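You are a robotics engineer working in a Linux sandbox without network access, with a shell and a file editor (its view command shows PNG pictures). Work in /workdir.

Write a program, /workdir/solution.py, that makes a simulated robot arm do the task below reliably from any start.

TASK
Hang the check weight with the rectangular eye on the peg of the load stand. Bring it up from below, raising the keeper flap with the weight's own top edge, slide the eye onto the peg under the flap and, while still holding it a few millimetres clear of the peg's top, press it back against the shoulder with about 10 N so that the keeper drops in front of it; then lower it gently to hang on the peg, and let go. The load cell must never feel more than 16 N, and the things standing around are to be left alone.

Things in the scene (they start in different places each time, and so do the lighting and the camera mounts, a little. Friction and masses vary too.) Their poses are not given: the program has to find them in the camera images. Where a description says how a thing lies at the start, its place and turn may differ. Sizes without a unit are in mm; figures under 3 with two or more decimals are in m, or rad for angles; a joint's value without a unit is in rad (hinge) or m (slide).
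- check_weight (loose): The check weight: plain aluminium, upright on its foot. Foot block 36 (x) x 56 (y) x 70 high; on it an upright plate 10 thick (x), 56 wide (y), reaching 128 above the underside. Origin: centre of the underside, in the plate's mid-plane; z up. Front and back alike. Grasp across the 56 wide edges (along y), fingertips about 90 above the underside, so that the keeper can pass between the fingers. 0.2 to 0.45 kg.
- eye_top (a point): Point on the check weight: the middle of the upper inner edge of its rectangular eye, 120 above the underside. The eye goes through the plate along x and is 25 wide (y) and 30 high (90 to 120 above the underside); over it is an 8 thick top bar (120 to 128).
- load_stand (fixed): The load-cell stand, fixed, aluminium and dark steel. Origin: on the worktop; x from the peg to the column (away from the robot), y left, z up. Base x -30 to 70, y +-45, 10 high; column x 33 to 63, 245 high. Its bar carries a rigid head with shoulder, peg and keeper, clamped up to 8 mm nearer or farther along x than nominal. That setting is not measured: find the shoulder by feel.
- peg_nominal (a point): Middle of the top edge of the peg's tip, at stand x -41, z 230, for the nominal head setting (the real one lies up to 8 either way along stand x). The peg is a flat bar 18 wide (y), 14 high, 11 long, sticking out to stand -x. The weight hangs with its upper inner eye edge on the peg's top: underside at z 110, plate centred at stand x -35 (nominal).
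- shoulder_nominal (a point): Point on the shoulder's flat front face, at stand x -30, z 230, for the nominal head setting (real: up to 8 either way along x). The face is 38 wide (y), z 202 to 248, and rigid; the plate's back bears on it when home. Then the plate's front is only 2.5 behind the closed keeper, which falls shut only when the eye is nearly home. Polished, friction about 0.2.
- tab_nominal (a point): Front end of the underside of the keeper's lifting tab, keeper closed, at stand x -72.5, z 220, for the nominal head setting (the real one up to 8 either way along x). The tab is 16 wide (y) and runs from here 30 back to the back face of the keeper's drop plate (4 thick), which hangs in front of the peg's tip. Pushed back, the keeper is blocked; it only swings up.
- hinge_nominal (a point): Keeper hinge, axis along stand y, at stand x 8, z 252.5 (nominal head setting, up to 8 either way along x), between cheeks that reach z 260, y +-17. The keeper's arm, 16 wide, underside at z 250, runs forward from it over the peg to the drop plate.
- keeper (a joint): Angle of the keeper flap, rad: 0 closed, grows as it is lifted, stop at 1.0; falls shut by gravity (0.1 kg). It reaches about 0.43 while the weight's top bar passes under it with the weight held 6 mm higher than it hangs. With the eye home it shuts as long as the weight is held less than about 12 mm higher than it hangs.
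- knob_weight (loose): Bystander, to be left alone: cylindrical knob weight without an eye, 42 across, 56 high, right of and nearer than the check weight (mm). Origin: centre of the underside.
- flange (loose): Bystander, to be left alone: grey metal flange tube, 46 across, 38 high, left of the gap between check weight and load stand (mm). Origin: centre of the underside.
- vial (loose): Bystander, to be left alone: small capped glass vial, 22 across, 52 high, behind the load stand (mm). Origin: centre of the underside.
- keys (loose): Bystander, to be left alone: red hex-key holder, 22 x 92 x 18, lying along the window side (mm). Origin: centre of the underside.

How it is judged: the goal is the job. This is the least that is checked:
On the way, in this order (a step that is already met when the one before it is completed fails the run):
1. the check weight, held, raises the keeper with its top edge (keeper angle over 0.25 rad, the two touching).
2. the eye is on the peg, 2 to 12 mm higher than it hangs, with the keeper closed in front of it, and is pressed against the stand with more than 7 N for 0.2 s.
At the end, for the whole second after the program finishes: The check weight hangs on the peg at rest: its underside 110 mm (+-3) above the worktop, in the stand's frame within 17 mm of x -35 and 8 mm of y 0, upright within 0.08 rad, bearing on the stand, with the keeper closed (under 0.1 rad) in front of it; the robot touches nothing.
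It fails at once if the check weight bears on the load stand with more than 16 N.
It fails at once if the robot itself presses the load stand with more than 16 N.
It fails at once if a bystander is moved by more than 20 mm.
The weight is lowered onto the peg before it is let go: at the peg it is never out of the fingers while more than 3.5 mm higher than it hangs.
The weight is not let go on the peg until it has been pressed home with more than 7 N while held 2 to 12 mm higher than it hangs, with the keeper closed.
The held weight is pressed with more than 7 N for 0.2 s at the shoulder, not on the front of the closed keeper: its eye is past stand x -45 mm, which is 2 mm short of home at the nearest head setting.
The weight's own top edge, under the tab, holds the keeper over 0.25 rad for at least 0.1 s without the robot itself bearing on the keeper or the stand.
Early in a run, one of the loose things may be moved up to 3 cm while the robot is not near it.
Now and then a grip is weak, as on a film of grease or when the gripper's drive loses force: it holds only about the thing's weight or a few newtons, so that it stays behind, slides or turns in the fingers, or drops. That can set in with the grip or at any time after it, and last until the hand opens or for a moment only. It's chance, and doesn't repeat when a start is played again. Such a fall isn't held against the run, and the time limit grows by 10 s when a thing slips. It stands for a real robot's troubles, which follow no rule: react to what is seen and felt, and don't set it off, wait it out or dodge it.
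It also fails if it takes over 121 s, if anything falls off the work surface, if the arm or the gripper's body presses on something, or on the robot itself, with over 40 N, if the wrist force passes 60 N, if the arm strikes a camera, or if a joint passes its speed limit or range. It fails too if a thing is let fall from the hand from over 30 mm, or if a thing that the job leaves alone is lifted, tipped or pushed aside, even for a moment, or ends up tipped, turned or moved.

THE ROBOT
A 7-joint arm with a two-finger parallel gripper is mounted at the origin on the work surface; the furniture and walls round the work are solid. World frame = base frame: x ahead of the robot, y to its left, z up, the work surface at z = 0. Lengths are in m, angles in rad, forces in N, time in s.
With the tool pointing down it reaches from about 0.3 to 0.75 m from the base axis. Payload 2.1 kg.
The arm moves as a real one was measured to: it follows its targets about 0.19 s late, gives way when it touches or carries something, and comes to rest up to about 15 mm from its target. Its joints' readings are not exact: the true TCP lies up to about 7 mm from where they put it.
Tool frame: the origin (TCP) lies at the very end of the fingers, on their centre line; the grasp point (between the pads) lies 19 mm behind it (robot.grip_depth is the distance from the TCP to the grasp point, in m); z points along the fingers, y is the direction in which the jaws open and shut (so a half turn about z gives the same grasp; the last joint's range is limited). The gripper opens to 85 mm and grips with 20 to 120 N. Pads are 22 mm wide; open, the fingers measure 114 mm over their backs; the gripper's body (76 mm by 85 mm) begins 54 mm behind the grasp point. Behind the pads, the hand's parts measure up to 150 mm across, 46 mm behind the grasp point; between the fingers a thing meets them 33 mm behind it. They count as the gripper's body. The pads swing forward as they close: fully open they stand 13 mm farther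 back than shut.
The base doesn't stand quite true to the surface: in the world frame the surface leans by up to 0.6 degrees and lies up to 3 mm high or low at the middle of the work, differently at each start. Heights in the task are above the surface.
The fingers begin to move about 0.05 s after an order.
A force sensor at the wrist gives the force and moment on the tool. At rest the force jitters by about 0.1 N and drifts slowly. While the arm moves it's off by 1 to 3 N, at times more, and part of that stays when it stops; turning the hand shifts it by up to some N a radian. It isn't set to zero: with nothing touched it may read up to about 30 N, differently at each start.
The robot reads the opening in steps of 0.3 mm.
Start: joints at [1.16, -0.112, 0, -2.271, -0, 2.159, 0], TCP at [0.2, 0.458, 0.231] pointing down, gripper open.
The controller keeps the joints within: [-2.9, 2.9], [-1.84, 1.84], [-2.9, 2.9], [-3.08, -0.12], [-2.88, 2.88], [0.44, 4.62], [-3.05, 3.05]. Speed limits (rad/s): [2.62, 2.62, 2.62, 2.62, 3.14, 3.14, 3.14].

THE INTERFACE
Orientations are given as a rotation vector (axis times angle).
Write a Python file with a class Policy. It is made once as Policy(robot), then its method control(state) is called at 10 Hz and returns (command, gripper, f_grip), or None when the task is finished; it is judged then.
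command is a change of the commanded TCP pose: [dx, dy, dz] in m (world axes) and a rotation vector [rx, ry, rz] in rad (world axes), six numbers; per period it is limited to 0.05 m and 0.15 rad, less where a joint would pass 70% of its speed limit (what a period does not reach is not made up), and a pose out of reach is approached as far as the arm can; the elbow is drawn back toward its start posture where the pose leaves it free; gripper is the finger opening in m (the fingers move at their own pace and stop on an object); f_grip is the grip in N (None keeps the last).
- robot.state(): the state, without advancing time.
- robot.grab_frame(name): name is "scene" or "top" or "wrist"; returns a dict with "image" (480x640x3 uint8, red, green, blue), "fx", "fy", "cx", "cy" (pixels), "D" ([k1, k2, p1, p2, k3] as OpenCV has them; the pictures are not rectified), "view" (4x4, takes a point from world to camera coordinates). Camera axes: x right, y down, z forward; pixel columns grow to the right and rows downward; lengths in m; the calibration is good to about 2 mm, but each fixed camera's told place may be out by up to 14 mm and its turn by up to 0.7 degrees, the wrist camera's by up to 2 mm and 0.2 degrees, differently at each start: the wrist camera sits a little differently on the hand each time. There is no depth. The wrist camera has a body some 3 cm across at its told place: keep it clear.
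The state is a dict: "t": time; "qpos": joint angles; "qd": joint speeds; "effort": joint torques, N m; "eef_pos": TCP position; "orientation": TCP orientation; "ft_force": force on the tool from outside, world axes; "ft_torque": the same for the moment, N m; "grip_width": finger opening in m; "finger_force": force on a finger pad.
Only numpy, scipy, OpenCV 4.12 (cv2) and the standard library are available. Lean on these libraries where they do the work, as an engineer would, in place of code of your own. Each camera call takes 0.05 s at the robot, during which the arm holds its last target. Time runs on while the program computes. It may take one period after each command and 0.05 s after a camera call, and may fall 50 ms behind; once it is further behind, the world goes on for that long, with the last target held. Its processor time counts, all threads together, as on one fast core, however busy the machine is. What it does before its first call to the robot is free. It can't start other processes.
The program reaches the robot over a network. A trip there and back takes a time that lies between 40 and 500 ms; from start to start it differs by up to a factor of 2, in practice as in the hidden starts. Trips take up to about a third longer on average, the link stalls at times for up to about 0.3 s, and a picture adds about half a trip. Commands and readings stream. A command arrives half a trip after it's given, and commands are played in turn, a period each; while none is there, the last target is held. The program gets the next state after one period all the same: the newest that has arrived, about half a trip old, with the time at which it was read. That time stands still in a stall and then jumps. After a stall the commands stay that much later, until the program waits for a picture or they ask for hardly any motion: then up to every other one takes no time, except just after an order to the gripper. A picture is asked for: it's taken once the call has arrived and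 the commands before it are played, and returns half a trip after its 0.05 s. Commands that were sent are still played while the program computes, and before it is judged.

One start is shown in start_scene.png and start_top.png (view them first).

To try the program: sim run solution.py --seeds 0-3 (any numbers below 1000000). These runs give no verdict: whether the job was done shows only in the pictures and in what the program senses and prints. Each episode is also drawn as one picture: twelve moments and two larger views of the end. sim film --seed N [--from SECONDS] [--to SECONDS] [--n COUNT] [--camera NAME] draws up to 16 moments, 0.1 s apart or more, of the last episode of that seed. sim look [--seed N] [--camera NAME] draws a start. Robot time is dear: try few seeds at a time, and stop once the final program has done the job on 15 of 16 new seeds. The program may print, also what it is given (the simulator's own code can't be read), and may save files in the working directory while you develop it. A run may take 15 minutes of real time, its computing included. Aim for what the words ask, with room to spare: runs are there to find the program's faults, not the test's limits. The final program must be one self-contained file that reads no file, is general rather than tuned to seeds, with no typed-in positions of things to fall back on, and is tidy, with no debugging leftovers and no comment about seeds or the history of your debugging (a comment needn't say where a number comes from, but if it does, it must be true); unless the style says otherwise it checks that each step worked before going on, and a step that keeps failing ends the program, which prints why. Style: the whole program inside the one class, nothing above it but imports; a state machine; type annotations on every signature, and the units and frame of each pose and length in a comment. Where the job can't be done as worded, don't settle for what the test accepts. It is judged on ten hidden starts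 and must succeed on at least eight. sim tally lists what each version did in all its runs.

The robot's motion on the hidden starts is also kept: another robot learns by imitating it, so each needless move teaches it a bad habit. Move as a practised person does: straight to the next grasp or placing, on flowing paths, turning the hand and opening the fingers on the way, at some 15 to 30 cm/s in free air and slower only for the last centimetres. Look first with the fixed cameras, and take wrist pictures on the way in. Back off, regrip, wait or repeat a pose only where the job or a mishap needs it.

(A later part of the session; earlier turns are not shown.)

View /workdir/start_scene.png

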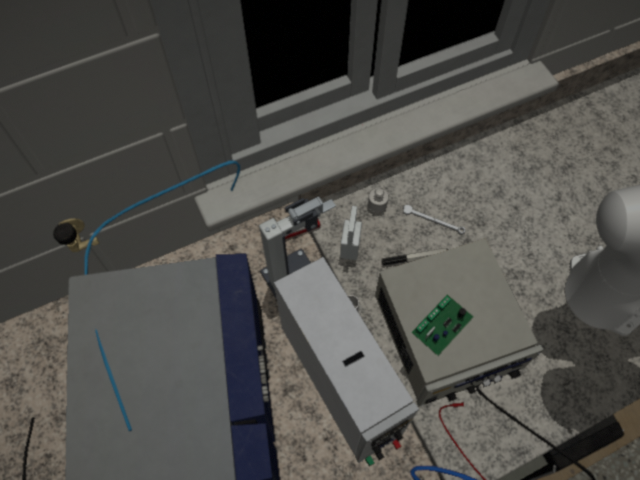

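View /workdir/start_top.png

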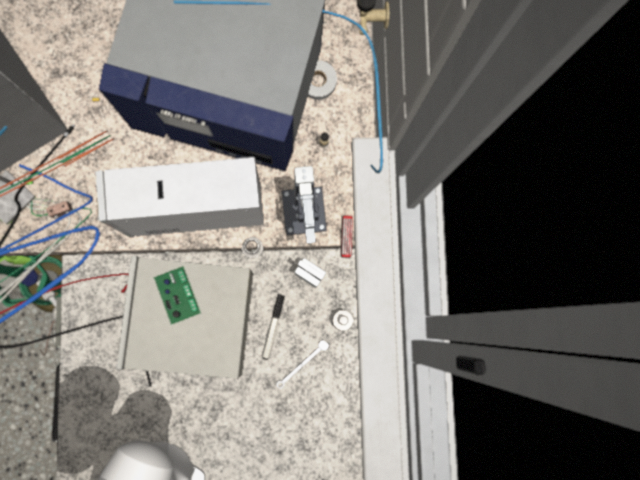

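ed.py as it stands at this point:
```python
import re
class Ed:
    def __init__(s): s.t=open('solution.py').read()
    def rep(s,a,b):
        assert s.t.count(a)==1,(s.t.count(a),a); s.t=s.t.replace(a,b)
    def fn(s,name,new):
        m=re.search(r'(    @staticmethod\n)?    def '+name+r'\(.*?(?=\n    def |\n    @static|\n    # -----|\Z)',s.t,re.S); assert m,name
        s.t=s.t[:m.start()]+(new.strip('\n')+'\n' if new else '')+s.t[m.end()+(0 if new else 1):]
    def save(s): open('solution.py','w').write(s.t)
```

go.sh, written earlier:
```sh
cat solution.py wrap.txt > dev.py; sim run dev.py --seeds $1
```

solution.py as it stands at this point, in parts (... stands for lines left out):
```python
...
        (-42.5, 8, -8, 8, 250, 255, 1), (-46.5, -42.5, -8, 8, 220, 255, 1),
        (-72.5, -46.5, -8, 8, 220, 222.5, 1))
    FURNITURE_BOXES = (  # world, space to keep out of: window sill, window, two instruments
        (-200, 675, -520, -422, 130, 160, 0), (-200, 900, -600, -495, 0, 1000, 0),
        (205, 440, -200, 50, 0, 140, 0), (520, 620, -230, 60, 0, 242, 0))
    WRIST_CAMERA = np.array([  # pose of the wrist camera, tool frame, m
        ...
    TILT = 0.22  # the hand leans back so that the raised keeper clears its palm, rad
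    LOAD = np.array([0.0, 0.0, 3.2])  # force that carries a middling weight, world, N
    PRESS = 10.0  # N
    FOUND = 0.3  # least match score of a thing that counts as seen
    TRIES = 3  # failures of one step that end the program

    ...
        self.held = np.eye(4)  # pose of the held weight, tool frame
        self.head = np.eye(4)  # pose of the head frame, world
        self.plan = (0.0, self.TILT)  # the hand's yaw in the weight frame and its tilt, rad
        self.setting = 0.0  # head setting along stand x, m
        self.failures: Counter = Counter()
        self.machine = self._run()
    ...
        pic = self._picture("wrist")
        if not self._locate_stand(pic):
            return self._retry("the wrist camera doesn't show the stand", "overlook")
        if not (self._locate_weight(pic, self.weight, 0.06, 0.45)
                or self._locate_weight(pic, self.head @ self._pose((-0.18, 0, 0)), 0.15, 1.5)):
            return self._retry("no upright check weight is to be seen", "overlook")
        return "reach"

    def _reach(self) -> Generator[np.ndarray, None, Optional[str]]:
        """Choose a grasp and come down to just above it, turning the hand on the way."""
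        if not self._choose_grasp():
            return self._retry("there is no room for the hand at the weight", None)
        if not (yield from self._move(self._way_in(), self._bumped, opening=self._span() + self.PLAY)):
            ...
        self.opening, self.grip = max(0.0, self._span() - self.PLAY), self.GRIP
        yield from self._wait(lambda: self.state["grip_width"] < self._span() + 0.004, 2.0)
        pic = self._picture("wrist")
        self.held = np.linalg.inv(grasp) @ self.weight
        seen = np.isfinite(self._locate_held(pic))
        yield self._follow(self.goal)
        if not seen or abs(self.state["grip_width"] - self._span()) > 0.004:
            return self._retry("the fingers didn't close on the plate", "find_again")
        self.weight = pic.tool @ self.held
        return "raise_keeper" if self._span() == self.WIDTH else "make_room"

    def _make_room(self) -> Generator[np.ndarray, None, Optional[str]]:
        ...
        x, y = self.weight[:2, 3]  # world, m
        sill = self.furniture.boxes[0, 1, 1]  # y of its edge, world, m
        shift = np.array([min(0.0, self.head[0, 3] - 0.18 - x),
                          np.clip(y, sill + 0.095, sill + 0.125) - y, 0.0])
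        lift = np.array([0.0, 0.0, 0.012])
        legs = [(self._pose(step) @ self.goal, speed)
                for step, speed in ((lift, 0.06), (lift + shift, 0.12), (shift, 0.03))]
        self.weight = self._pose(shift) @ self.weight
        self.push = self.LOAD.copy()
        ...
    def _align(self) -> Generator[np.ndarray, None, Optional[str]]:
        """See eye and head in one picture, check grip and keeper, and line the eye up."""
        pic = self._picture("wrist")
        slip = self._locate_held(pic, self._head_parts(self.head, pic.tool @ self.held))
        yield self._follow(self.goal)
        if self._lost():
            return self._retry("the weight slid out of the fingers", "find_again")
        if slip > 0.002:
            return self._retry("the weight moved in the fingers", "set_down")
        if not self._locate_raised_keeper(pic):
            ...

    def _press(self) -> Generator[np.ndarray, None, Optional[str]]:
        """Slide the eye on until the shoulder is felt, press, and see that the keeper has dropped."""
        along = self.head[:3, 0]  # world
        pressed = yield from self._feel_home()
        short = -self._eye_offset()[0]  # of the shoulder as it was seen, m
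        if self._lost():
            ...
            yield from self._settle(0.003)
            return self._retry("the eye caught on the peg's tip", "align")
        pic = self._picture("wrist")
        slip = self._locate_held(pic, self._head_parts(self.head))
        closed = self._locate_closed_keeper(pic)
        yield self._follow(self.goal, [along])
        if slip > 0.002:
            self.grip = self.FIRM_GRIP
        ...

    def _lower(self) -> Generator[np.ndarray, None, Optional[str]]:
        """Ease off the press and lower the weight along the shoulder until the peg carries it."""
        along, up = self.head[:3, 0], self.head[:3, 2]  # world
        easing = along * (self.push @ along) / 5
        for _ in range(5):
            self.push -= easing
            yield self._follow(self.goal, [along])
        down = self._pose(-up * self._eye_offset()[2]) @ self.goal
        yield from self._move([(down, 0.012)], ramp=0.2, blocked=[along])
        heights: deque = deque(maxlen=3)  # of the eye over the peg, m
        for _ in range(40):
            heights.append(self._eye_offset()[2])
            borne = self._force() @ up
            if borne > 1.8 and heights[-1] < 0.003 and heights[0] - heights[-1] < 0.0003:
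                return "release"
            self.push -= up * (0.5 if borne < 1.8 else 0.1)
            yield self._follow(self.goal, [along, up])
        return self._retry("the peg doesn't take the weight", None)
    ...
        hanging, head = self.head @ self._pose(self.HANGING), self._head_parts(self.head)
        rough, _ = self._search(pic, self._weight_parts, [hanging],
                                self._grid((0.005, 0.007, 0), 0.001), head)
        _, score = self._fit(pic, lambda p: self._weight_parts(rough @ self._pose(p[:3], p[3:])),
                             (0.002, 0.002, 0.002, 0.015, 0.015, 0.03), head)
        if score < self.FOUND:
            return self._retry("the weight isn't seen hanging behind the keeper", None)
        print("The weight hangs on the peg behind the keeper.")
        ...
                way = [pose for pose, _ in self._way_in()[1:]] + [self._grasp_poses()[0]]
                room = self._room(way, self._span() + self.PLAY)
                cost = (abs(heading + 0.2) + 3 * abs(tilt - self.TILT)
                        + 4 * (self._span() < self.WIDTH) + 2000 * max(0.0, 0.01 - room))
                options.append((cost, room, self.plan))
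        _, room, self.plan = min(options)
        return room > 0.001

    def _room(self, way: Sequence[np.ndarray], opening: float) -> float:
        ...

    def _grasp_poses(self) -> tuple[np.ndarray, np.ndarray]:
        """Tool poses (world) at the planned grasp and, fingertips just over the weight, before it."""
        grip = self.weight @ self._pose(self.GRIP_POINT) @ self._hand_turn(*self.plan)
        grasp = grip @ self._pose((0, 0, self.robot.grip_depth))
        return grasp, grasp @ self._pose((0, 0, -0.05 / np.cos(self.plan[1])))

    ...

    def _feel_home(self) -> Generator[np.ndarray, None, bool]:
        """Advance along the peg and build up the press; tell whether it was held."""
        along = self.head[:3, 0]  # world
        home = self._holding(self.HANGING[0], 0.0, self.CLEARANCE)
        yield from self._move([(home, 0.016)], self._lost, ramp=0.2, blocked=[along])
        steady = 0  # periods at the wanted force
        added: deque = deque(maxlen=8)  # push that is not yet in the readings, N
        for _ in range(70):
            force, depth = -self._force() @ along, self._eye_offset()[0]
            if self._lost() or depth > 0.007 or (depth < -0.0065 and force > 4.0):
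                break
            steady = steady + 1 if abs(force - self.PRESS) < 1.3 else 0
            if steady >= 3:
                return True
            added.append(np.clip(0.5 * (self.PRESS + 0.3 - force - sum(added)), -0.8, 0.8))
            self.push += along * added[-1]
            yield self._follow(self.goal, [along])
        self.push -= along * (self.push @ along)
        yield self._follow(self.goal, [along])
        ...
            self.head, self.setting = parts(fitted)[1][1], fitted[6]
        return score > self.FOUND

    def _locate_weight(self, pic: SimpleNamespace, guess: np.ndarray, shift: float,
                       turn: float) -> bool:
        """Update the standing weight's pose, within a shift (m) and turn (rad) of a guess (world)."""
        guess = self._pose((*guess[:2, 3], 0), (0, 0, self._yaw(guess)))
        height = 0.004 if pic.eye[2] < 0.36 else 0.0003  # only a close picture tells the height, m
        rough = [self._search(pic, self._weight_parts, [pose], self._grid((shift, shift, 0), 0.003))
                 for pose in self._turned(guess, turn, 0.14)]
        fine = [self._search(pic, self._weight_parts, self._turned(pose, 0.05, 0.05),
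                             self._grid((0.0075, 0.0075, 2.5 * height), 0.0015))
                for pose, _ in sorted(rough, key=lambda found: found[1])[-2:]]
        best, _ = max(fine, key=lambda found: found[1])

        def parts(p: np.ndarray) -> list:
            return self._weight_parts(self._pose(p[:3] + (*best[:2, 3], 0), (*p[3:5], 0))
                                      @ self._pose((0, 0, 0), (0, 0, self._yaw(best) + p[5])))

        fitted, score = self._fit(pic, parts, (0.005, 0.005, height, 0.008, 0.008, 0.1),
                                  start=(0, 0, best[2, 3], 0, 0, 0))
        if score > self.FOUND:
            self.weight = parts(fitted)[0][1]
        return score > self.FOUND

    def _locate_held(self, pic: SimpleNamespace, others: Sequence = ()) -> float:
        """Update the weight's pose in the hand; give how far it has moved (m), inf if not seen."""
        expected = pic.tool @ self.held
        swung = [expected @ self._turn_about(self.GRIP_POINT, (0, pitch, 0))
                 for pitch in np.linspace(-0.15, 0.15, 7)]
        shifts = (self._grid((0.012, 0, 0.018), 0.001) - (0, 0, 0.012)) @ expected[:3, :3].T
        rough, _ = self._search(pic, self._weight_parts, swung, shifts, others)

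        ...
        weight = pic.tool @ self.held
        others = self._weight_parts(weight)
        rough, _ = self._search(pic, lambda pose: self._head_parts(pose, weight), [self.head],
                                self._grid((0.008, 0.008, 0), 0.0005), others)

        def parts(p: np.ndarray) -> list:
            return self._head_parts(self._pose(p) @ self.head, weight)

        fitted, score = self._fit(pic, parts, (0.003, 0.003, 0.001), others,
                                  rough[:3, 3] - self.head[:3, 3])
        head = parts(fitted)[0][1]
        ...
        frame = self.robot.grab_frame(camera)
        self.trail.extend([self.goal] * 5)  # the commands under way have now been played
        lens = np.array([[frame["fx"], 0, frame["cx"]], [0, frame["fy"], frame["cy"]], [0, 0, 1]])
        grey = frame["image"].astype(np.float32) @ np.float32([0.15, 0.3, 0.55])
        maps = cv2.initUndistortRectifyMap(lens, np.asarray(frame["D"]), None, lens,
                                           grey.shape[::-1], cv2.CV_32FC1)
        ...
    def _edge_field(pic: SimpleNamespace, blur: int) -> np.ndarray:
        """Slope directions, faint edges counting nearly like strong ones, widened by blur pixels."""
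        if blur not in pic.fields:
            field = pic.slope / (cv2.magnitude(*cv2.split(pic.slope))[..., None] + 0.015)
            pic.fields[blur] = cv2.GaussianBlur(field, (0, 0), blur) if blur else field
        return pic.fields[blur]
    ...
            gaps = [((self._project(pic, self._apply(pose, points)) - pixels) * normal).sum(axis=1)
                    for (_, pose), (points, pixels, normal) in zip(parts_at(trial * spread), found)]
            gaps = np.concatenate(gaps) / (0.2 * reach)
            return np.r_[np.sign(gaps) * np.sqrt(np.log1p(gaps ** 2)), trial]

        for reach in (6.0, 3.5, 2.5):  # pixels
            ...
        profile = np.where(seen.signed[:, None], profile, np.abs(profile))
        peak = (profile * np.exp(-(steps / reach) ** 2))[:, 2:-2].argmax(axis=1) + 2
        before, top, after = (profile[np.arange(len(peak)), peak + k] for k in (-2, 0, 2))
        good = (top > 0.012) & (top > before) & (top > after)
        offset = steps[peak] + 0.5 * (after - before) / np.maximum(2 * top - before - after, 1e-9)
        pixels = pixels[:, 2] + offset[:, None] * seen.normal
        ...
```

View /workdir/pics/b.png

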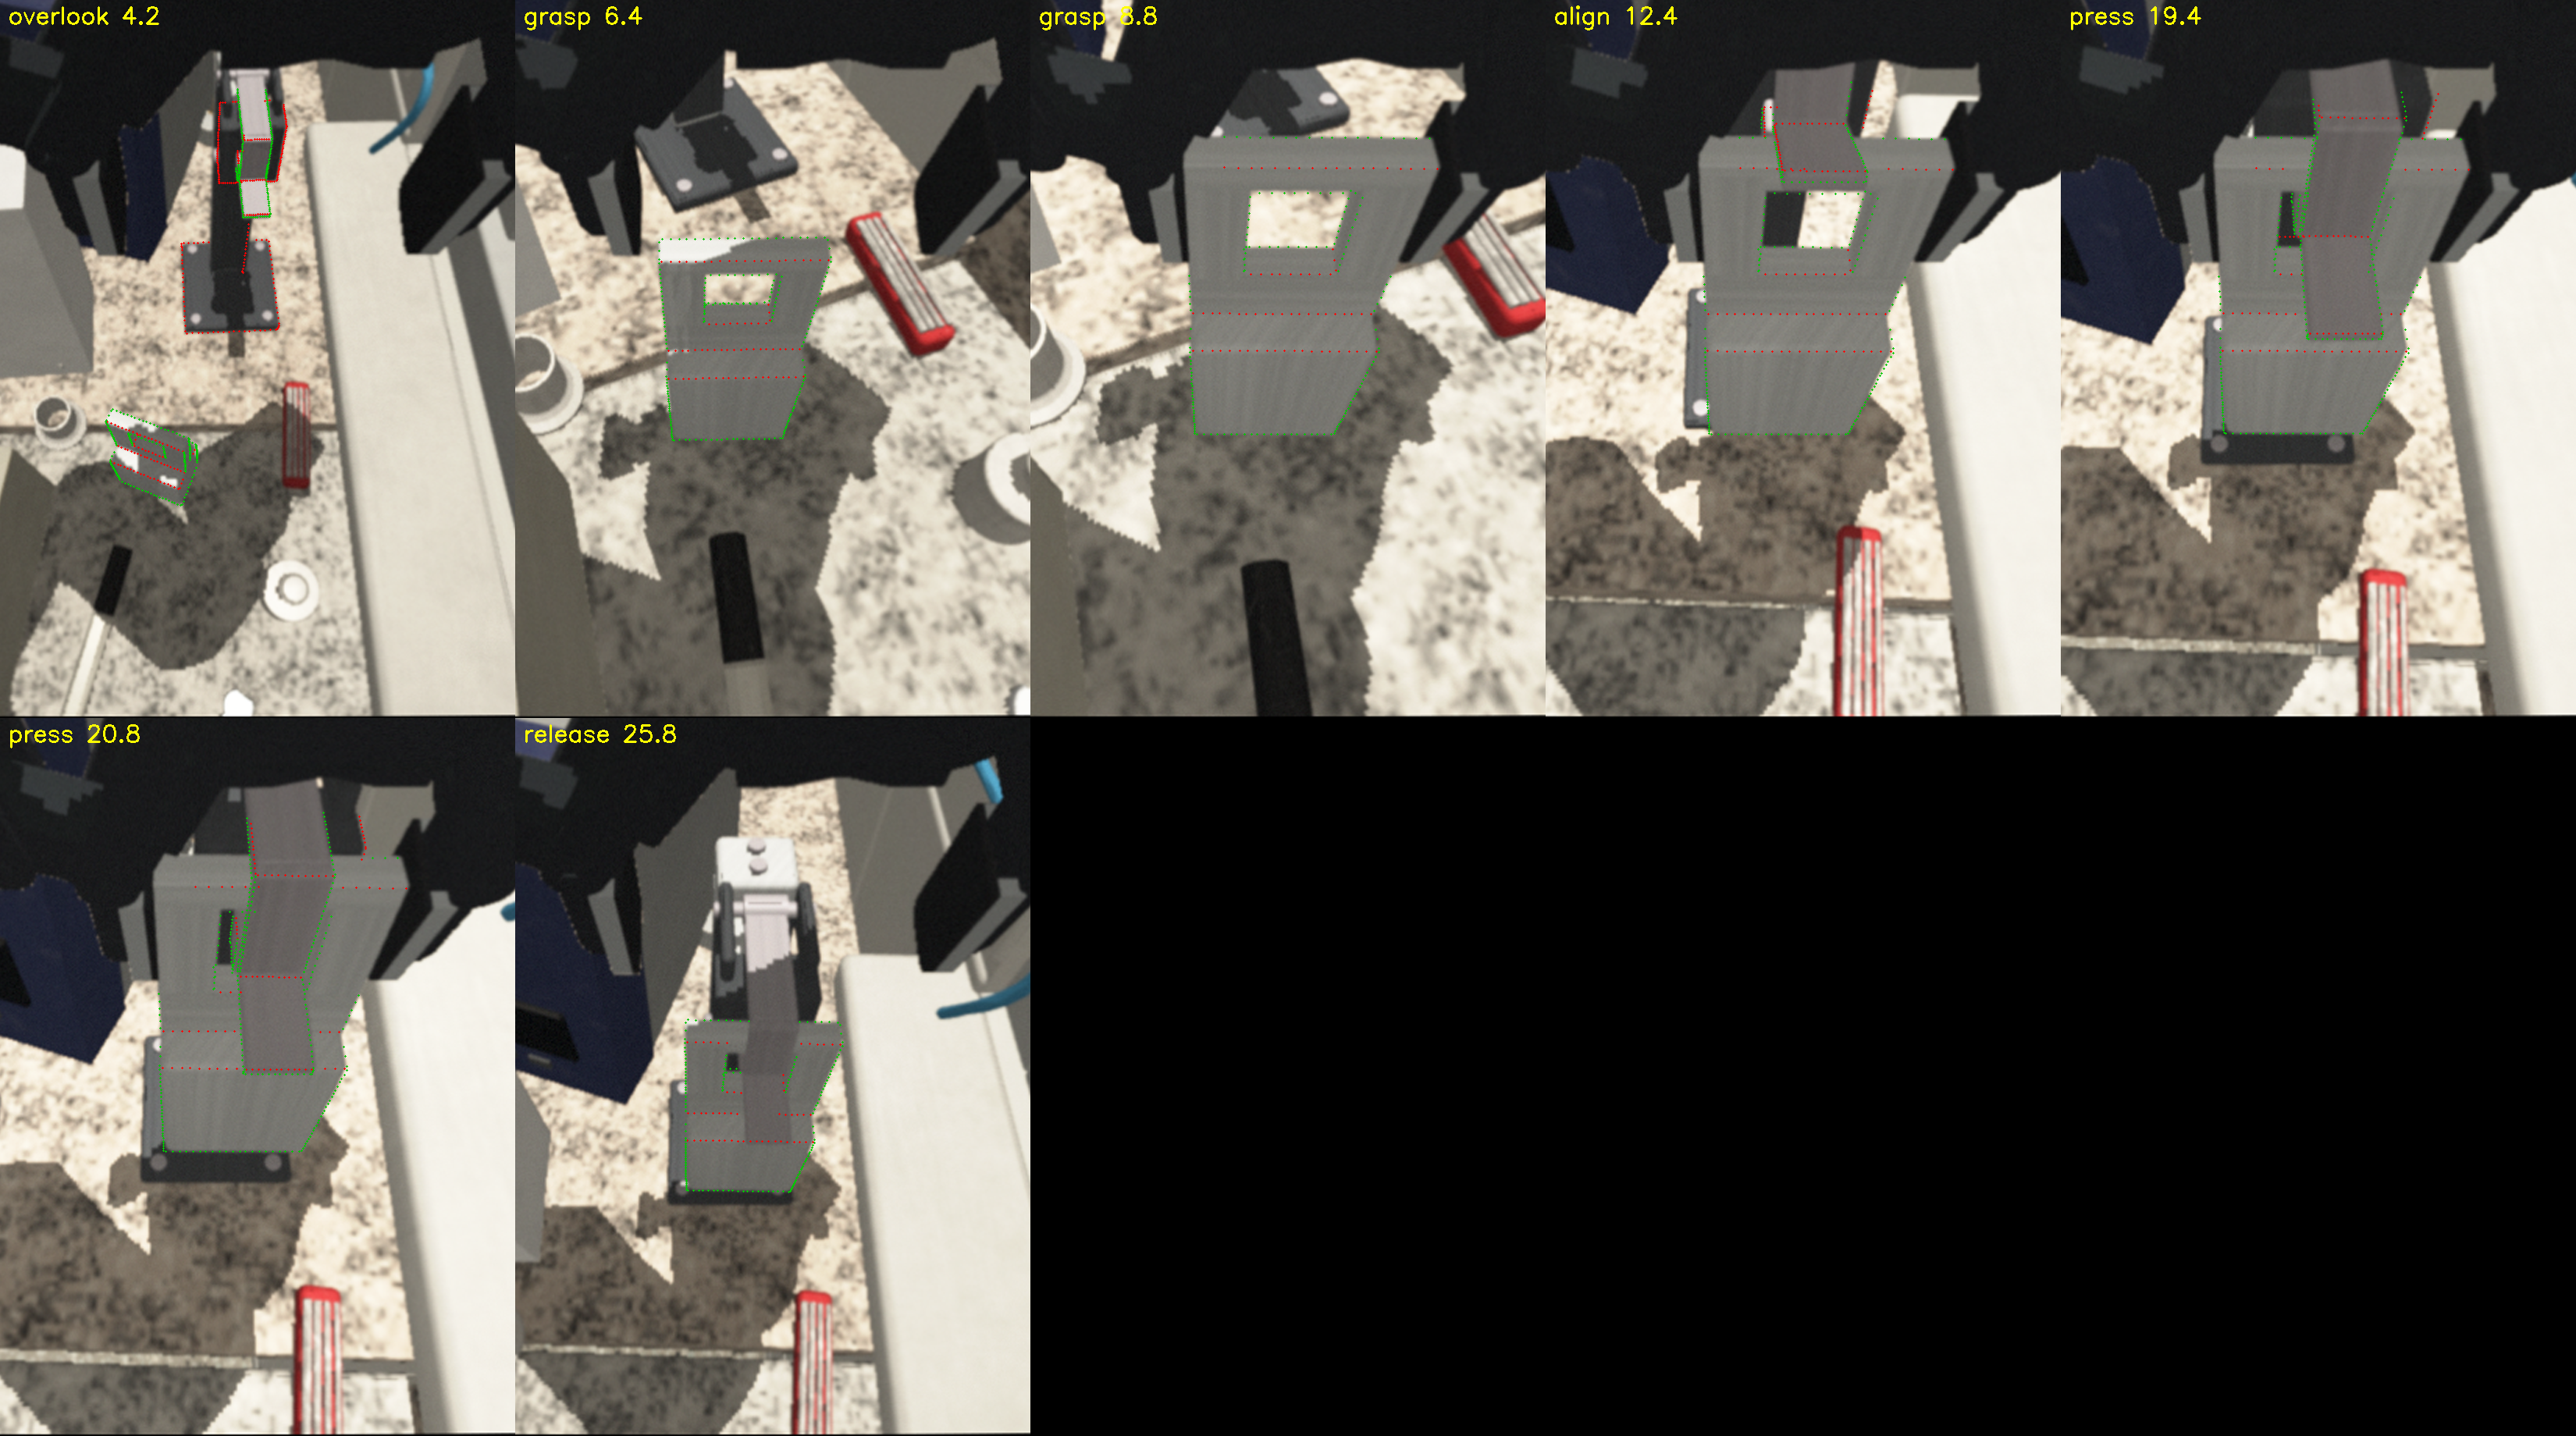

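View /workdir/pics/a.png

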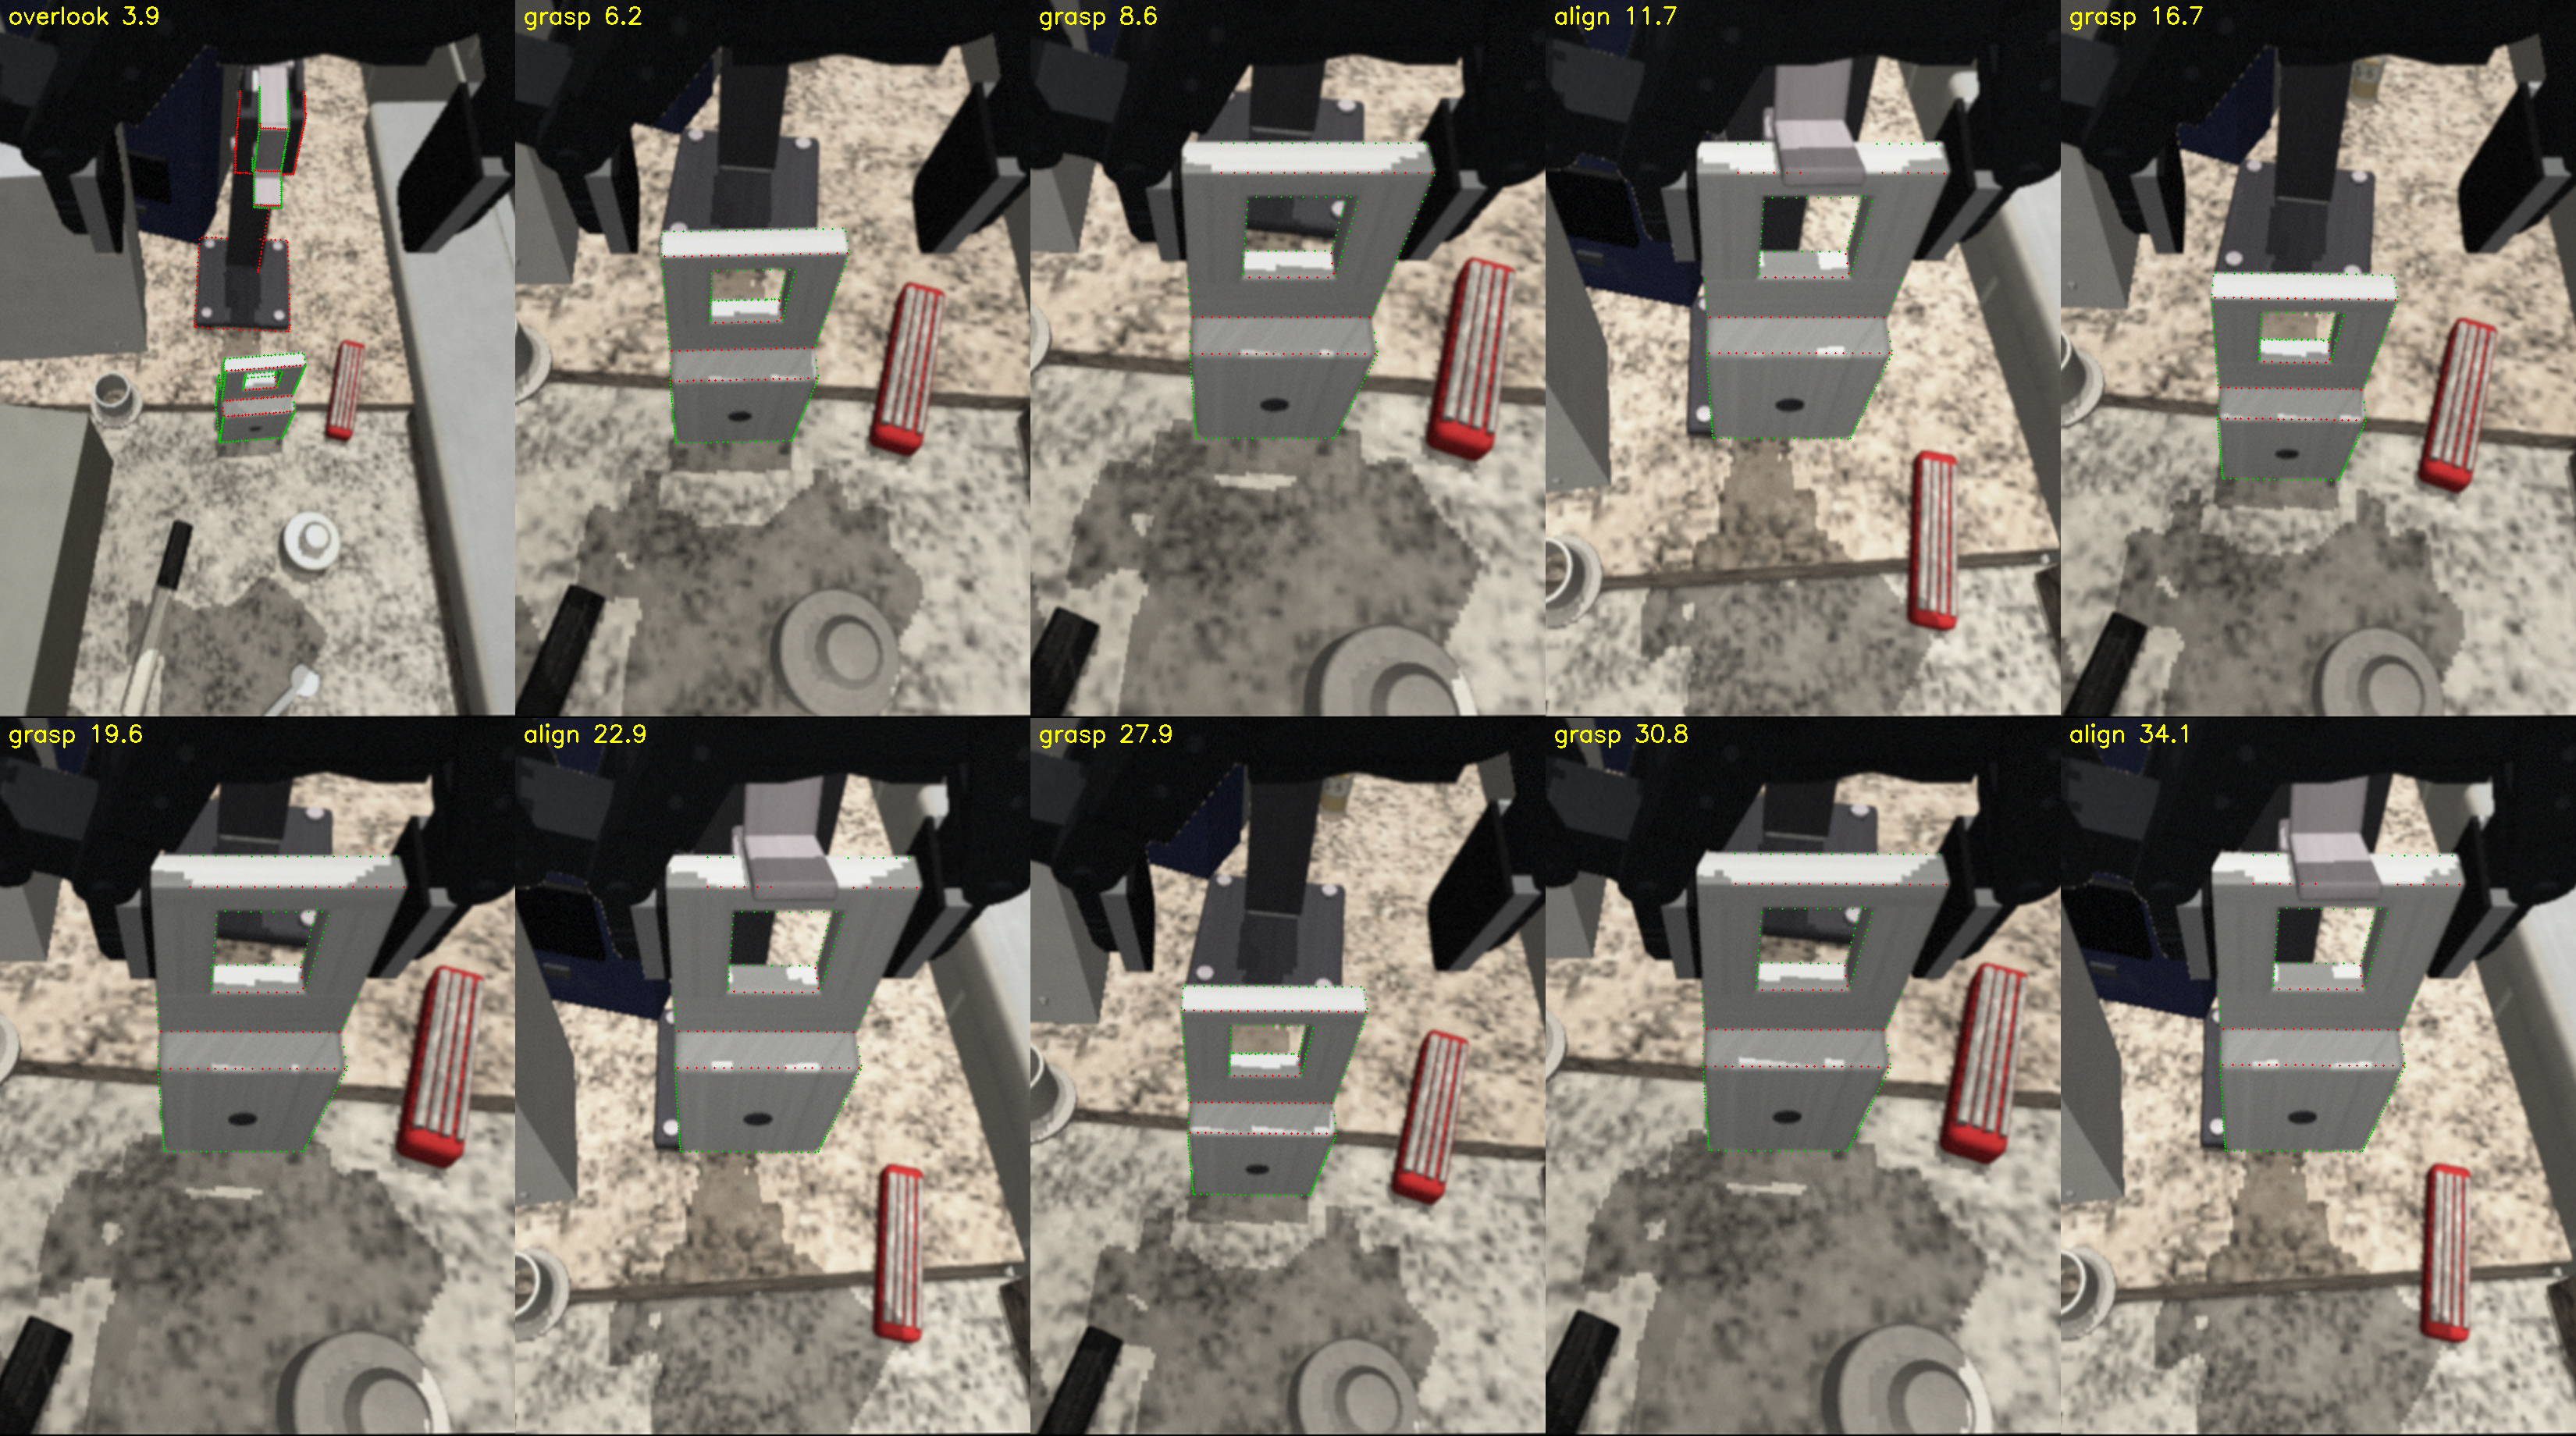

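```bash
cd /workdir; python3 - <<'E'
from ed import *
e=Ed()
e.rep("[0.15, 0.3, 0.55]","[0.0, 0.55, 0.45]")
e.rep("top > 0.012","top > 0.007")
e.rep("[..., None] + 0.015)","[..., None] + 0.011)")
e.rep("return np.r_[np.sign(gaps)","return np.r_[0.35 * np.sign(gaps)")
e.rep("-520, -422, 130","-520, -414, 130")
e.fn('_locate_weight','''
    def _locate_weight(self, pic: SimpleNamespace, guess: np.ndarray, shift: float,
                       turn: float) -> bool:
        """Update the standing weight's pose, within a shift (m) and turn (rad) of a guess (world)."""
        relative = np.linalg.inv(self.head) @ guess  # head frame
        guess = self.head @ self._pose((*relative[:2, 3], 0), (0, 0, self._yaw(relative)))
        height = 0.004 if pic.eye[2] < 0.36 else 0.0003  # only a close picture tells the height, m
        rough = [self._search(pic, self._weight_parts, [pose], self._grid((shift, shift, 0), 0.003))
                 for pose in self._turned(guess, turn, 0.14)]
        fine = [self._search(pic, self._weight_parts, self._turned(pose, 0.05, 0.05),
                             self._grid((0.0075, 0.0075, 2.5 * height), 0.0015))
                for pose, _ in sorted(rough, key=lambda found: found[1])[-2:]]
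        best, _ = max(fine, key=lambda found: found[1])
        weight, score = self._refine_weight(pic, best, (0.005, 0.005, height, 0.004, 0.004, 0.1))
        if score > self.FOUND:
            self.weight = weight
        return score > self.FOUND

    def _refine_weight(self, pic: SimpleNamespace, rough: np.ndarray, spread: Sequence[float],
                       others: Sequence = ()) -> tuple[np.ndarray, float]:
        """Fitted pose (world) and score of the weight; spread in the weight frame, m and rad."""
        def parts(p: np.ndarray) -> list:
            return self._weight_parts(
                rough @ self._pose(p[:3]) @ self._turn_about(self.GRIP_POINT, p[3:]))

        fitted, score = self._fit(pic, parts, spread, others)
        return parts(fitted)[0][1], score
''')
e.fn('_locate_held','''
    def _slipped(self, pic: SimpleNamespace, others: Sequence) -> bool:
        """Whether the weight has moved in the hand; if so, update its pose there."""
        expected = pic.tool @ self.held
        swung = [expected @ self._turn_about(self.GRIP_POINT, (0, pitch, 0))
                 for pitch in np.linspace(-0.15, 0.15, 11)]
        shifts = (self._grid((0.014, 0, 0.018), 0.001) - (0, 0, 0.012)) @ expected[:3, :3].T
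        rough, _ = self._search(pic, self._weight_parts, swung, shifts, others)
        weight, score = self._refine_weight(pic, rough, (0.002, 0.002, 0.002, 0.005, 0.02, 0.005),
                                            others)
        if score < self.FOUND:
            return True
        # Distance from the camera is known poorly, so slip is judged in the picture.
        marks = np.array([self.EYE_TOP, 0.3 * self.EYE_TOP])  # weight frame, m
        before, now = (self._project(pic, self._apply(pose, marks)) for pose in (expected, weight))
        slipped = bool(np.abs(now - before).max() > 3.0)
        if slipped:
            self.held = np.linalg.inv(pic.tool) @ weight
        return slipped
''')
e.rep('''        self.held = np.linalg.inv(grasp) @ self.weight
        seen = np.isfinite(self._locate_held(pic))
''','''        seen = self._locate_weight(pic, self.weight, 0.006, 0.0)
        self.held = np.linalg.inv(pic.tool) @ self.weight
''')
e.rep('''        self.weight = pic.tool @ self.held
''','''        # Both stand on the worktop, and the weight's height is known better than the stand's.
        self.head[:3, 3] += self.sight * (self.weight[2, 3] + 0.001 - self.head[2, 3]) / self.sight[2]
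''')
e.rep('''        self.setting = 0.0''','''        self.sight = np.ones(3)  # from the camera that located the head to the head, world, m
        self.setting = 0.0''')
e.rep('''            return self._retry("no upright check weight is to be seen", "overlook")
''','''            return self._retry("no upright check weight is to be seen", "overlook")
        # The stand's seeming sideways lean is mostly the hand's, which displaces far things.
        self.sight = self._apply(self.head, self.TAB) - pic.eye
        self.head[1, 3] += 0.2 * self.head[1, 2]
        self.weight[1, 3] += 0.4 * self.head[1, 2]
''')
e.rep("slip = self._locate_held(pic, self._head_parts(self.head, pic","slipped = self._slipped(pic, self._head_parts(self.head, pic")
e.rep("slip = self._locate_held(pic, self._head_parts(self.head))","slipped = self._slipped(pic, self._head_parts(self.head))")
e.t=e.t.replace("if slip > 0.002:","if slipped:")
e.rep("(0.003, 0.003, 0.001), others","(0.004, 0.004, 0.0002), others")
e.rep("self._grid((0.008, 0.008, 0), 0.0005)","self._grid((0.01, 0.008, 0), 0.0005)")
e.rep('''        _, score = self._fit(pic, lambda p: self._weight_parts(rough @ self._pose(p[:3], p[3:])),
                             (0.002, 0.002, 0.002, 0.015, 0.015, 0.03), head)
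''','''        _, score = self._refine_weight(pic, rough, (0.002, 0.002, 0.002, 0.015, 0.015, 0.03), head)
''')
e.rep("FOUND = 0.3 ","FOUND = 0.27 ")
e.rep('''force - sum(added)), -0.8, 0.8))
            self.push += along * added[-1]
            yield self._follow(self.goal, [along])''','''force - 0.7 * sum(added)), -1.0, 1.0))
            self.push += along * added[-1]
            yield self._follow(self.goal, [along, up] if abs(rise - self.CLEARANCE) < 0.002 else [along])''')
e.rep("force, depth = -self._force() @ along, self._eye_offset()[0]","force, (depth, _, rise) = -self._force() @ along, self._eye_offset()")
e.rep('''        along = self.head[:3, 0]  # world
        home =''','''        along, up = self.head[:3, 0], self.head[:3, 2]  # world
        home =''')
e.rep('''        easing = along * (self.push @ along) / 5
        for _ in range(5):
            self.push -= easing
            yield self._follow(self.goal, [along])
        down = self._pose(-up * self._eye_offset()[2]) @ self.goal
        yield from self._move([(down, 0.012)], ramp=0.2, blocked=[along])
''','''        easing = along * (self.push @ along - 2.5) / 8
        step = self._between(self.goal, self._holding(self.HANGING[0], 0.0, -0.001)) / 8
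        for _ in range(8):
            self.push -= easing
            yield self._follow(self._moved(self.goal, step), [along, up])
''')
e.rep("heights[-1] < 0.003 and","heights[-1] < 0.002 and")
e.rep("(0.5 if borne < 1.8 else 0.1)","(0.35 if borne < 5.0 else 0.0)")
e.rep('''        grip = self.weight @ self._pose(self.GRIP_POINT) @ self._hand_turn(*self.plan)
''','''        beside_eye = (0, -0.015 * np.sin(self.plan[0]), 0)  # a pinch takes the near post, m
        grip = self.weight @ self._pose(self.GRIP_POINT + beside_eye) @ self._hand_turn(*self.plan)
''')
e.rep("return room > 0.001","return room > -0.002")
e.rep("((lift, 0.06), (lift + shift, 0.12), (shift, 0.03))","((lift + 0.4 * shift, 0.08), (lift + shift, 0.1), (shift, 0.03))")
e.rep("max(0.0, 0.01 - room)","max(0.0, 0.008 - room)")
e.rep("sill + 0.095, sill + 0.125","sill + 0.09, sill + 0.12")
e.save()
w=open('wrap.txt').read()
w=w.replace("def _locate_held","def _slipped").replace("super()._locate_held(*a);s.sc.append(f'slip{r*1e3:.1f}')","super()._slipped(*a);s.sc+=['SLIP']*r")
open('wrap.txt','w').write(w)
E
sh go.sh 3,4,6,7,8,9 | grep -v drawn
```

```text
seed 3: ran (24.07 s, 0.37 s of it while the program computed)
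  peaks (forces smoothed over 0.04 s; joint_speed as a share of its limit): {'wrist_N': 10.13, 'joint_speed': 0.31}
  printed:
    The weight hangs on the peg behind the keeper.
    5121 head [ 596.2 -361.3    0.5] 0.05 set 3.4 W [ 430.4 -292.4   -1.1] -0.38 plan 0.00 0.22 lean [ 0.5 15.6]
    survey@0.7 | overlook@4.2[0.61, 0.39] | reach@6.4 | grasp@9.4[0.54, 0.45] | raise_keeper@12.4 eye[-27.5  -2.5  -3.7] F[ 3.2 -1.3 -3.4] | align@14.4[0.34, 0.4] eye[-17.4   1.2   6.4] F[ 0.4  0.1 -0.2] | press@19.1[0.4, 0.48] eye[-0.   0.3  7.9] F[-8.9 -1.5  1.1] | lower@20.5 eye[-0.4  0.1  0. ] F[-0.8  0.3  2.1] | release@22.1[0.36]
seed 4: ran (32.27 s, 0.37 s of it while the program computed)
  peaks (forces smoothed over 0.04 s; joint_speed as a share of its limit): {'wrist_N': 10.02, 'joint_speed': 0.68}
  printed:
    Going to 'reach': the weight stood too close to something for its grasp.
    The weight hangs on the peg behind the keeper.
    3799 head [ 609.2 -313.2    5.8] -0.16 set 6.1 W [ 420.3 -324.4    3.7] 0.88 plan 0.00 0.22 lean [ 4.7 17.8]
    survey@0.7 | overlook@4.0[0.61, 0.63] | reach@6.4 | grasp@9.8[0.58, 0.47] | make_room@12.0 | reach@14.3 | grasp@18.1[0.63, 0.57] | raise_keeper@21.5 eye[-30.8  -0.4  -1.6] F[-8.8  1.6 -8.1] | align@23.1[0.66, 0.37] eye[-21.9   0.9   7.7] F[-0.  -0.5 -0.2] | press@26.9[0.57, 0.46] eye[-0.1  0.9  5.8] F[-9.3  0.3  2.2] | lower@28.9 eye[-0.5  0.6 -2.8] F[-2.2 -0.3  1.9] | release@30.4[0.52]
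seed 6: ran (22.94 s, 0.37 s of it while the program computed)
  peaks (forces smoothed over 0.04 s; joint_speed as a share of its limit): {'wrist_N': 10.54, 'joint_speed': 0.21}
  printed:
    The weight hangs on the peg behind the keeper.
    2311 head [ 583.8 -323.1    4.4] -0.04 set 5.9 W [ 456.7 -322.3    5.6] 0.1 plan 0.00 0.22 lean [ 2.7 16.3]
    survey@0.7 | overlook@4.0[0.67, 0.59] | reach@6.2 | grasp@8.9[0.69, 0.59] | raise_keeper@11.5 eye[-27.9  -2.8  -1.4] F[-2.6  7.  -1.1] | align@13.3[0.58, 0.46] eye[-18.8   1.1   6.2] F[ 0.7  0.  -0.2] | press@18.1[0.62, 'SLIP', 0.56] eye[-0.   0.1  6.4] F[-8.9 -0.1  1.1] | lower@19.4 eye[-0.9 -2.6 -0.2] F[-2.   0.9  4.2] | release@21.0[0.61]
seed 7: ran (57.72 s, 0.36 s of it while the program computed)
  peaks (forces smoothed over 0.04 s; joint_speed as a share of its limit): {'wrist_N': 28.39, 'joint_speed': 0.31}
  printed:
    Going to 'set_down': the weight moved in the fingers.
    Going to 'align': the eye caught on the peg's tip.
    Going to 'align': the eye caught on the peg's tip.
    Going to 'align': the eye doesn't come into line with the peg.
    Going to 'align': the eye doesn't come into line with the peg.
    Stopping: the eye caught on the peg's tip.
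    2662 head [ 593.6 -291.7    1.8] -0.1 set 4.8 W [ 383.8 -305.2    0.9] 0.31 plan 0.00 0.22 lean [1.3 7.1]
    survey@0.7 | overlook@3.9[0.63, 0.52] | reach@6.2 | grasp@9.7[0.61, 0.52] | raise_keeper@13.1 eye[-24.3  -0.4  -0.3] F[ 1.7 -8.5 -4.4] | align@14.0[0.53, 'SLIP'] eye[-23.8   2.2  11.9] F[ 2.  -8.5 -4.4] | set_down@18.2 | reach@19.0 | grasp@22.6[0.63, 0.51] | raise_keeper@26.0 eye[-34.6  -0.    5.6] F[-1.8 -8.4 -4.7] | align@27.4[0.47, 0.22] eye[-21.5  -0.3   6.5] F[ 0.  -0.2 -0. ] | press@31.5 eye[-27.5   2.2   6.8] F[-0.   0.  -0.1] | align@33.2[0.48, 0.28] eye[-19.    1.2   7. ] F[-0.7  0.1  0. ] | press@36.8 eye[-30.9  -1.3   7.8] F[-0.2 -0.  -0.1] | align@43.0[0.46, 0.24] eye[-19.1   0.6   4.6] F[-15.3   3.7   0.8] | align@49.2[0.44, 0.29] eye[-19.2  -2.2   5.6] F[-3.8 -2.9 -1. ] | align@51.4[0.47, 0.22] eye[-20.3  -1.2   8.5] F[ 2.8 -2.5 -3.2] | press@56.0 eye[-21.    2.2  12.5] F[16.9 -1.6 -0.1]
seed 8: ran (24.28 s, 0.36 s of it while the program computed)
  peaks (forces smoothed over 0.04 s; joint_speed as a share of its limit): {'wrist_N': 9.76, 'joint_speed': 0.4}
  printed:
    The weight hangs on the peg behind the keeper.
    9169 head [ 562.  -284.     2.6] 0.13 set -1.4 W [ 428.5 -335.8    1.6] 0.6 plan 0.00 0.10 lean [-2.9 10.3]
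    survey@0.8 | overlook@4.0[0.61, 0.57] | reach@6.4 | grasp@9.5[0.56, 0.57] | raise_keeper@12.3 eye[-29.3  -3.3  -3.4] F[-1.8  4.   2.3] | align@14.7[0.45, 0.44] eye[-16.1   1.1   6.2] F[0.3 0.3 0. ] | press@19.2[0.53, 0.46] eye[-0.1 -0.5  6.3] F[-9.1  0.1  1.7] | lower@20.7 eye[-0.7 -1.9 -0.6] F[-0.8  0.3  3. ] | release@22.3[0.53]
seed 9: ran (24.31 s, 0.39 s of it while the program computed)
  peaks (forces smoothed over 0.04 s; joint_speed as a share of its limit): {'wrist_N': 10.04, 'joint_speed': 0.48}
  printed:
    The weight hangs on the peg behind the keeper.
    8180 head [ 592.5 -324.8    4.2] 0.11 set -0.7 W [ 357.6 -318.6    2.1] -1.08 plan 0.00 0.22 lean [-2.8 11.8]
    survey@0.7 | overlook@4.0[0.53, 0.56] | reach@6.5 | grasp@9.3[0.66, 0.68] | raise_keeper@12.7 eye[-28.4  -2.1  -3.6] F[-5.8 -3.3 -9.5] | align@14.6[0.61, 0.5] eye[-17.9   0.8   6.3] F[0.6 0.4 0.2] | press@18.6[0.54, 0.52] eye[-0.  -1.3  4.6] F[-9.1 -0.7  1.8] | lower@20.8 eye[-0.5  1.8 -2.7] F[-1.7  0.5  2.8] | release@22.4[0.63]
6 run
```

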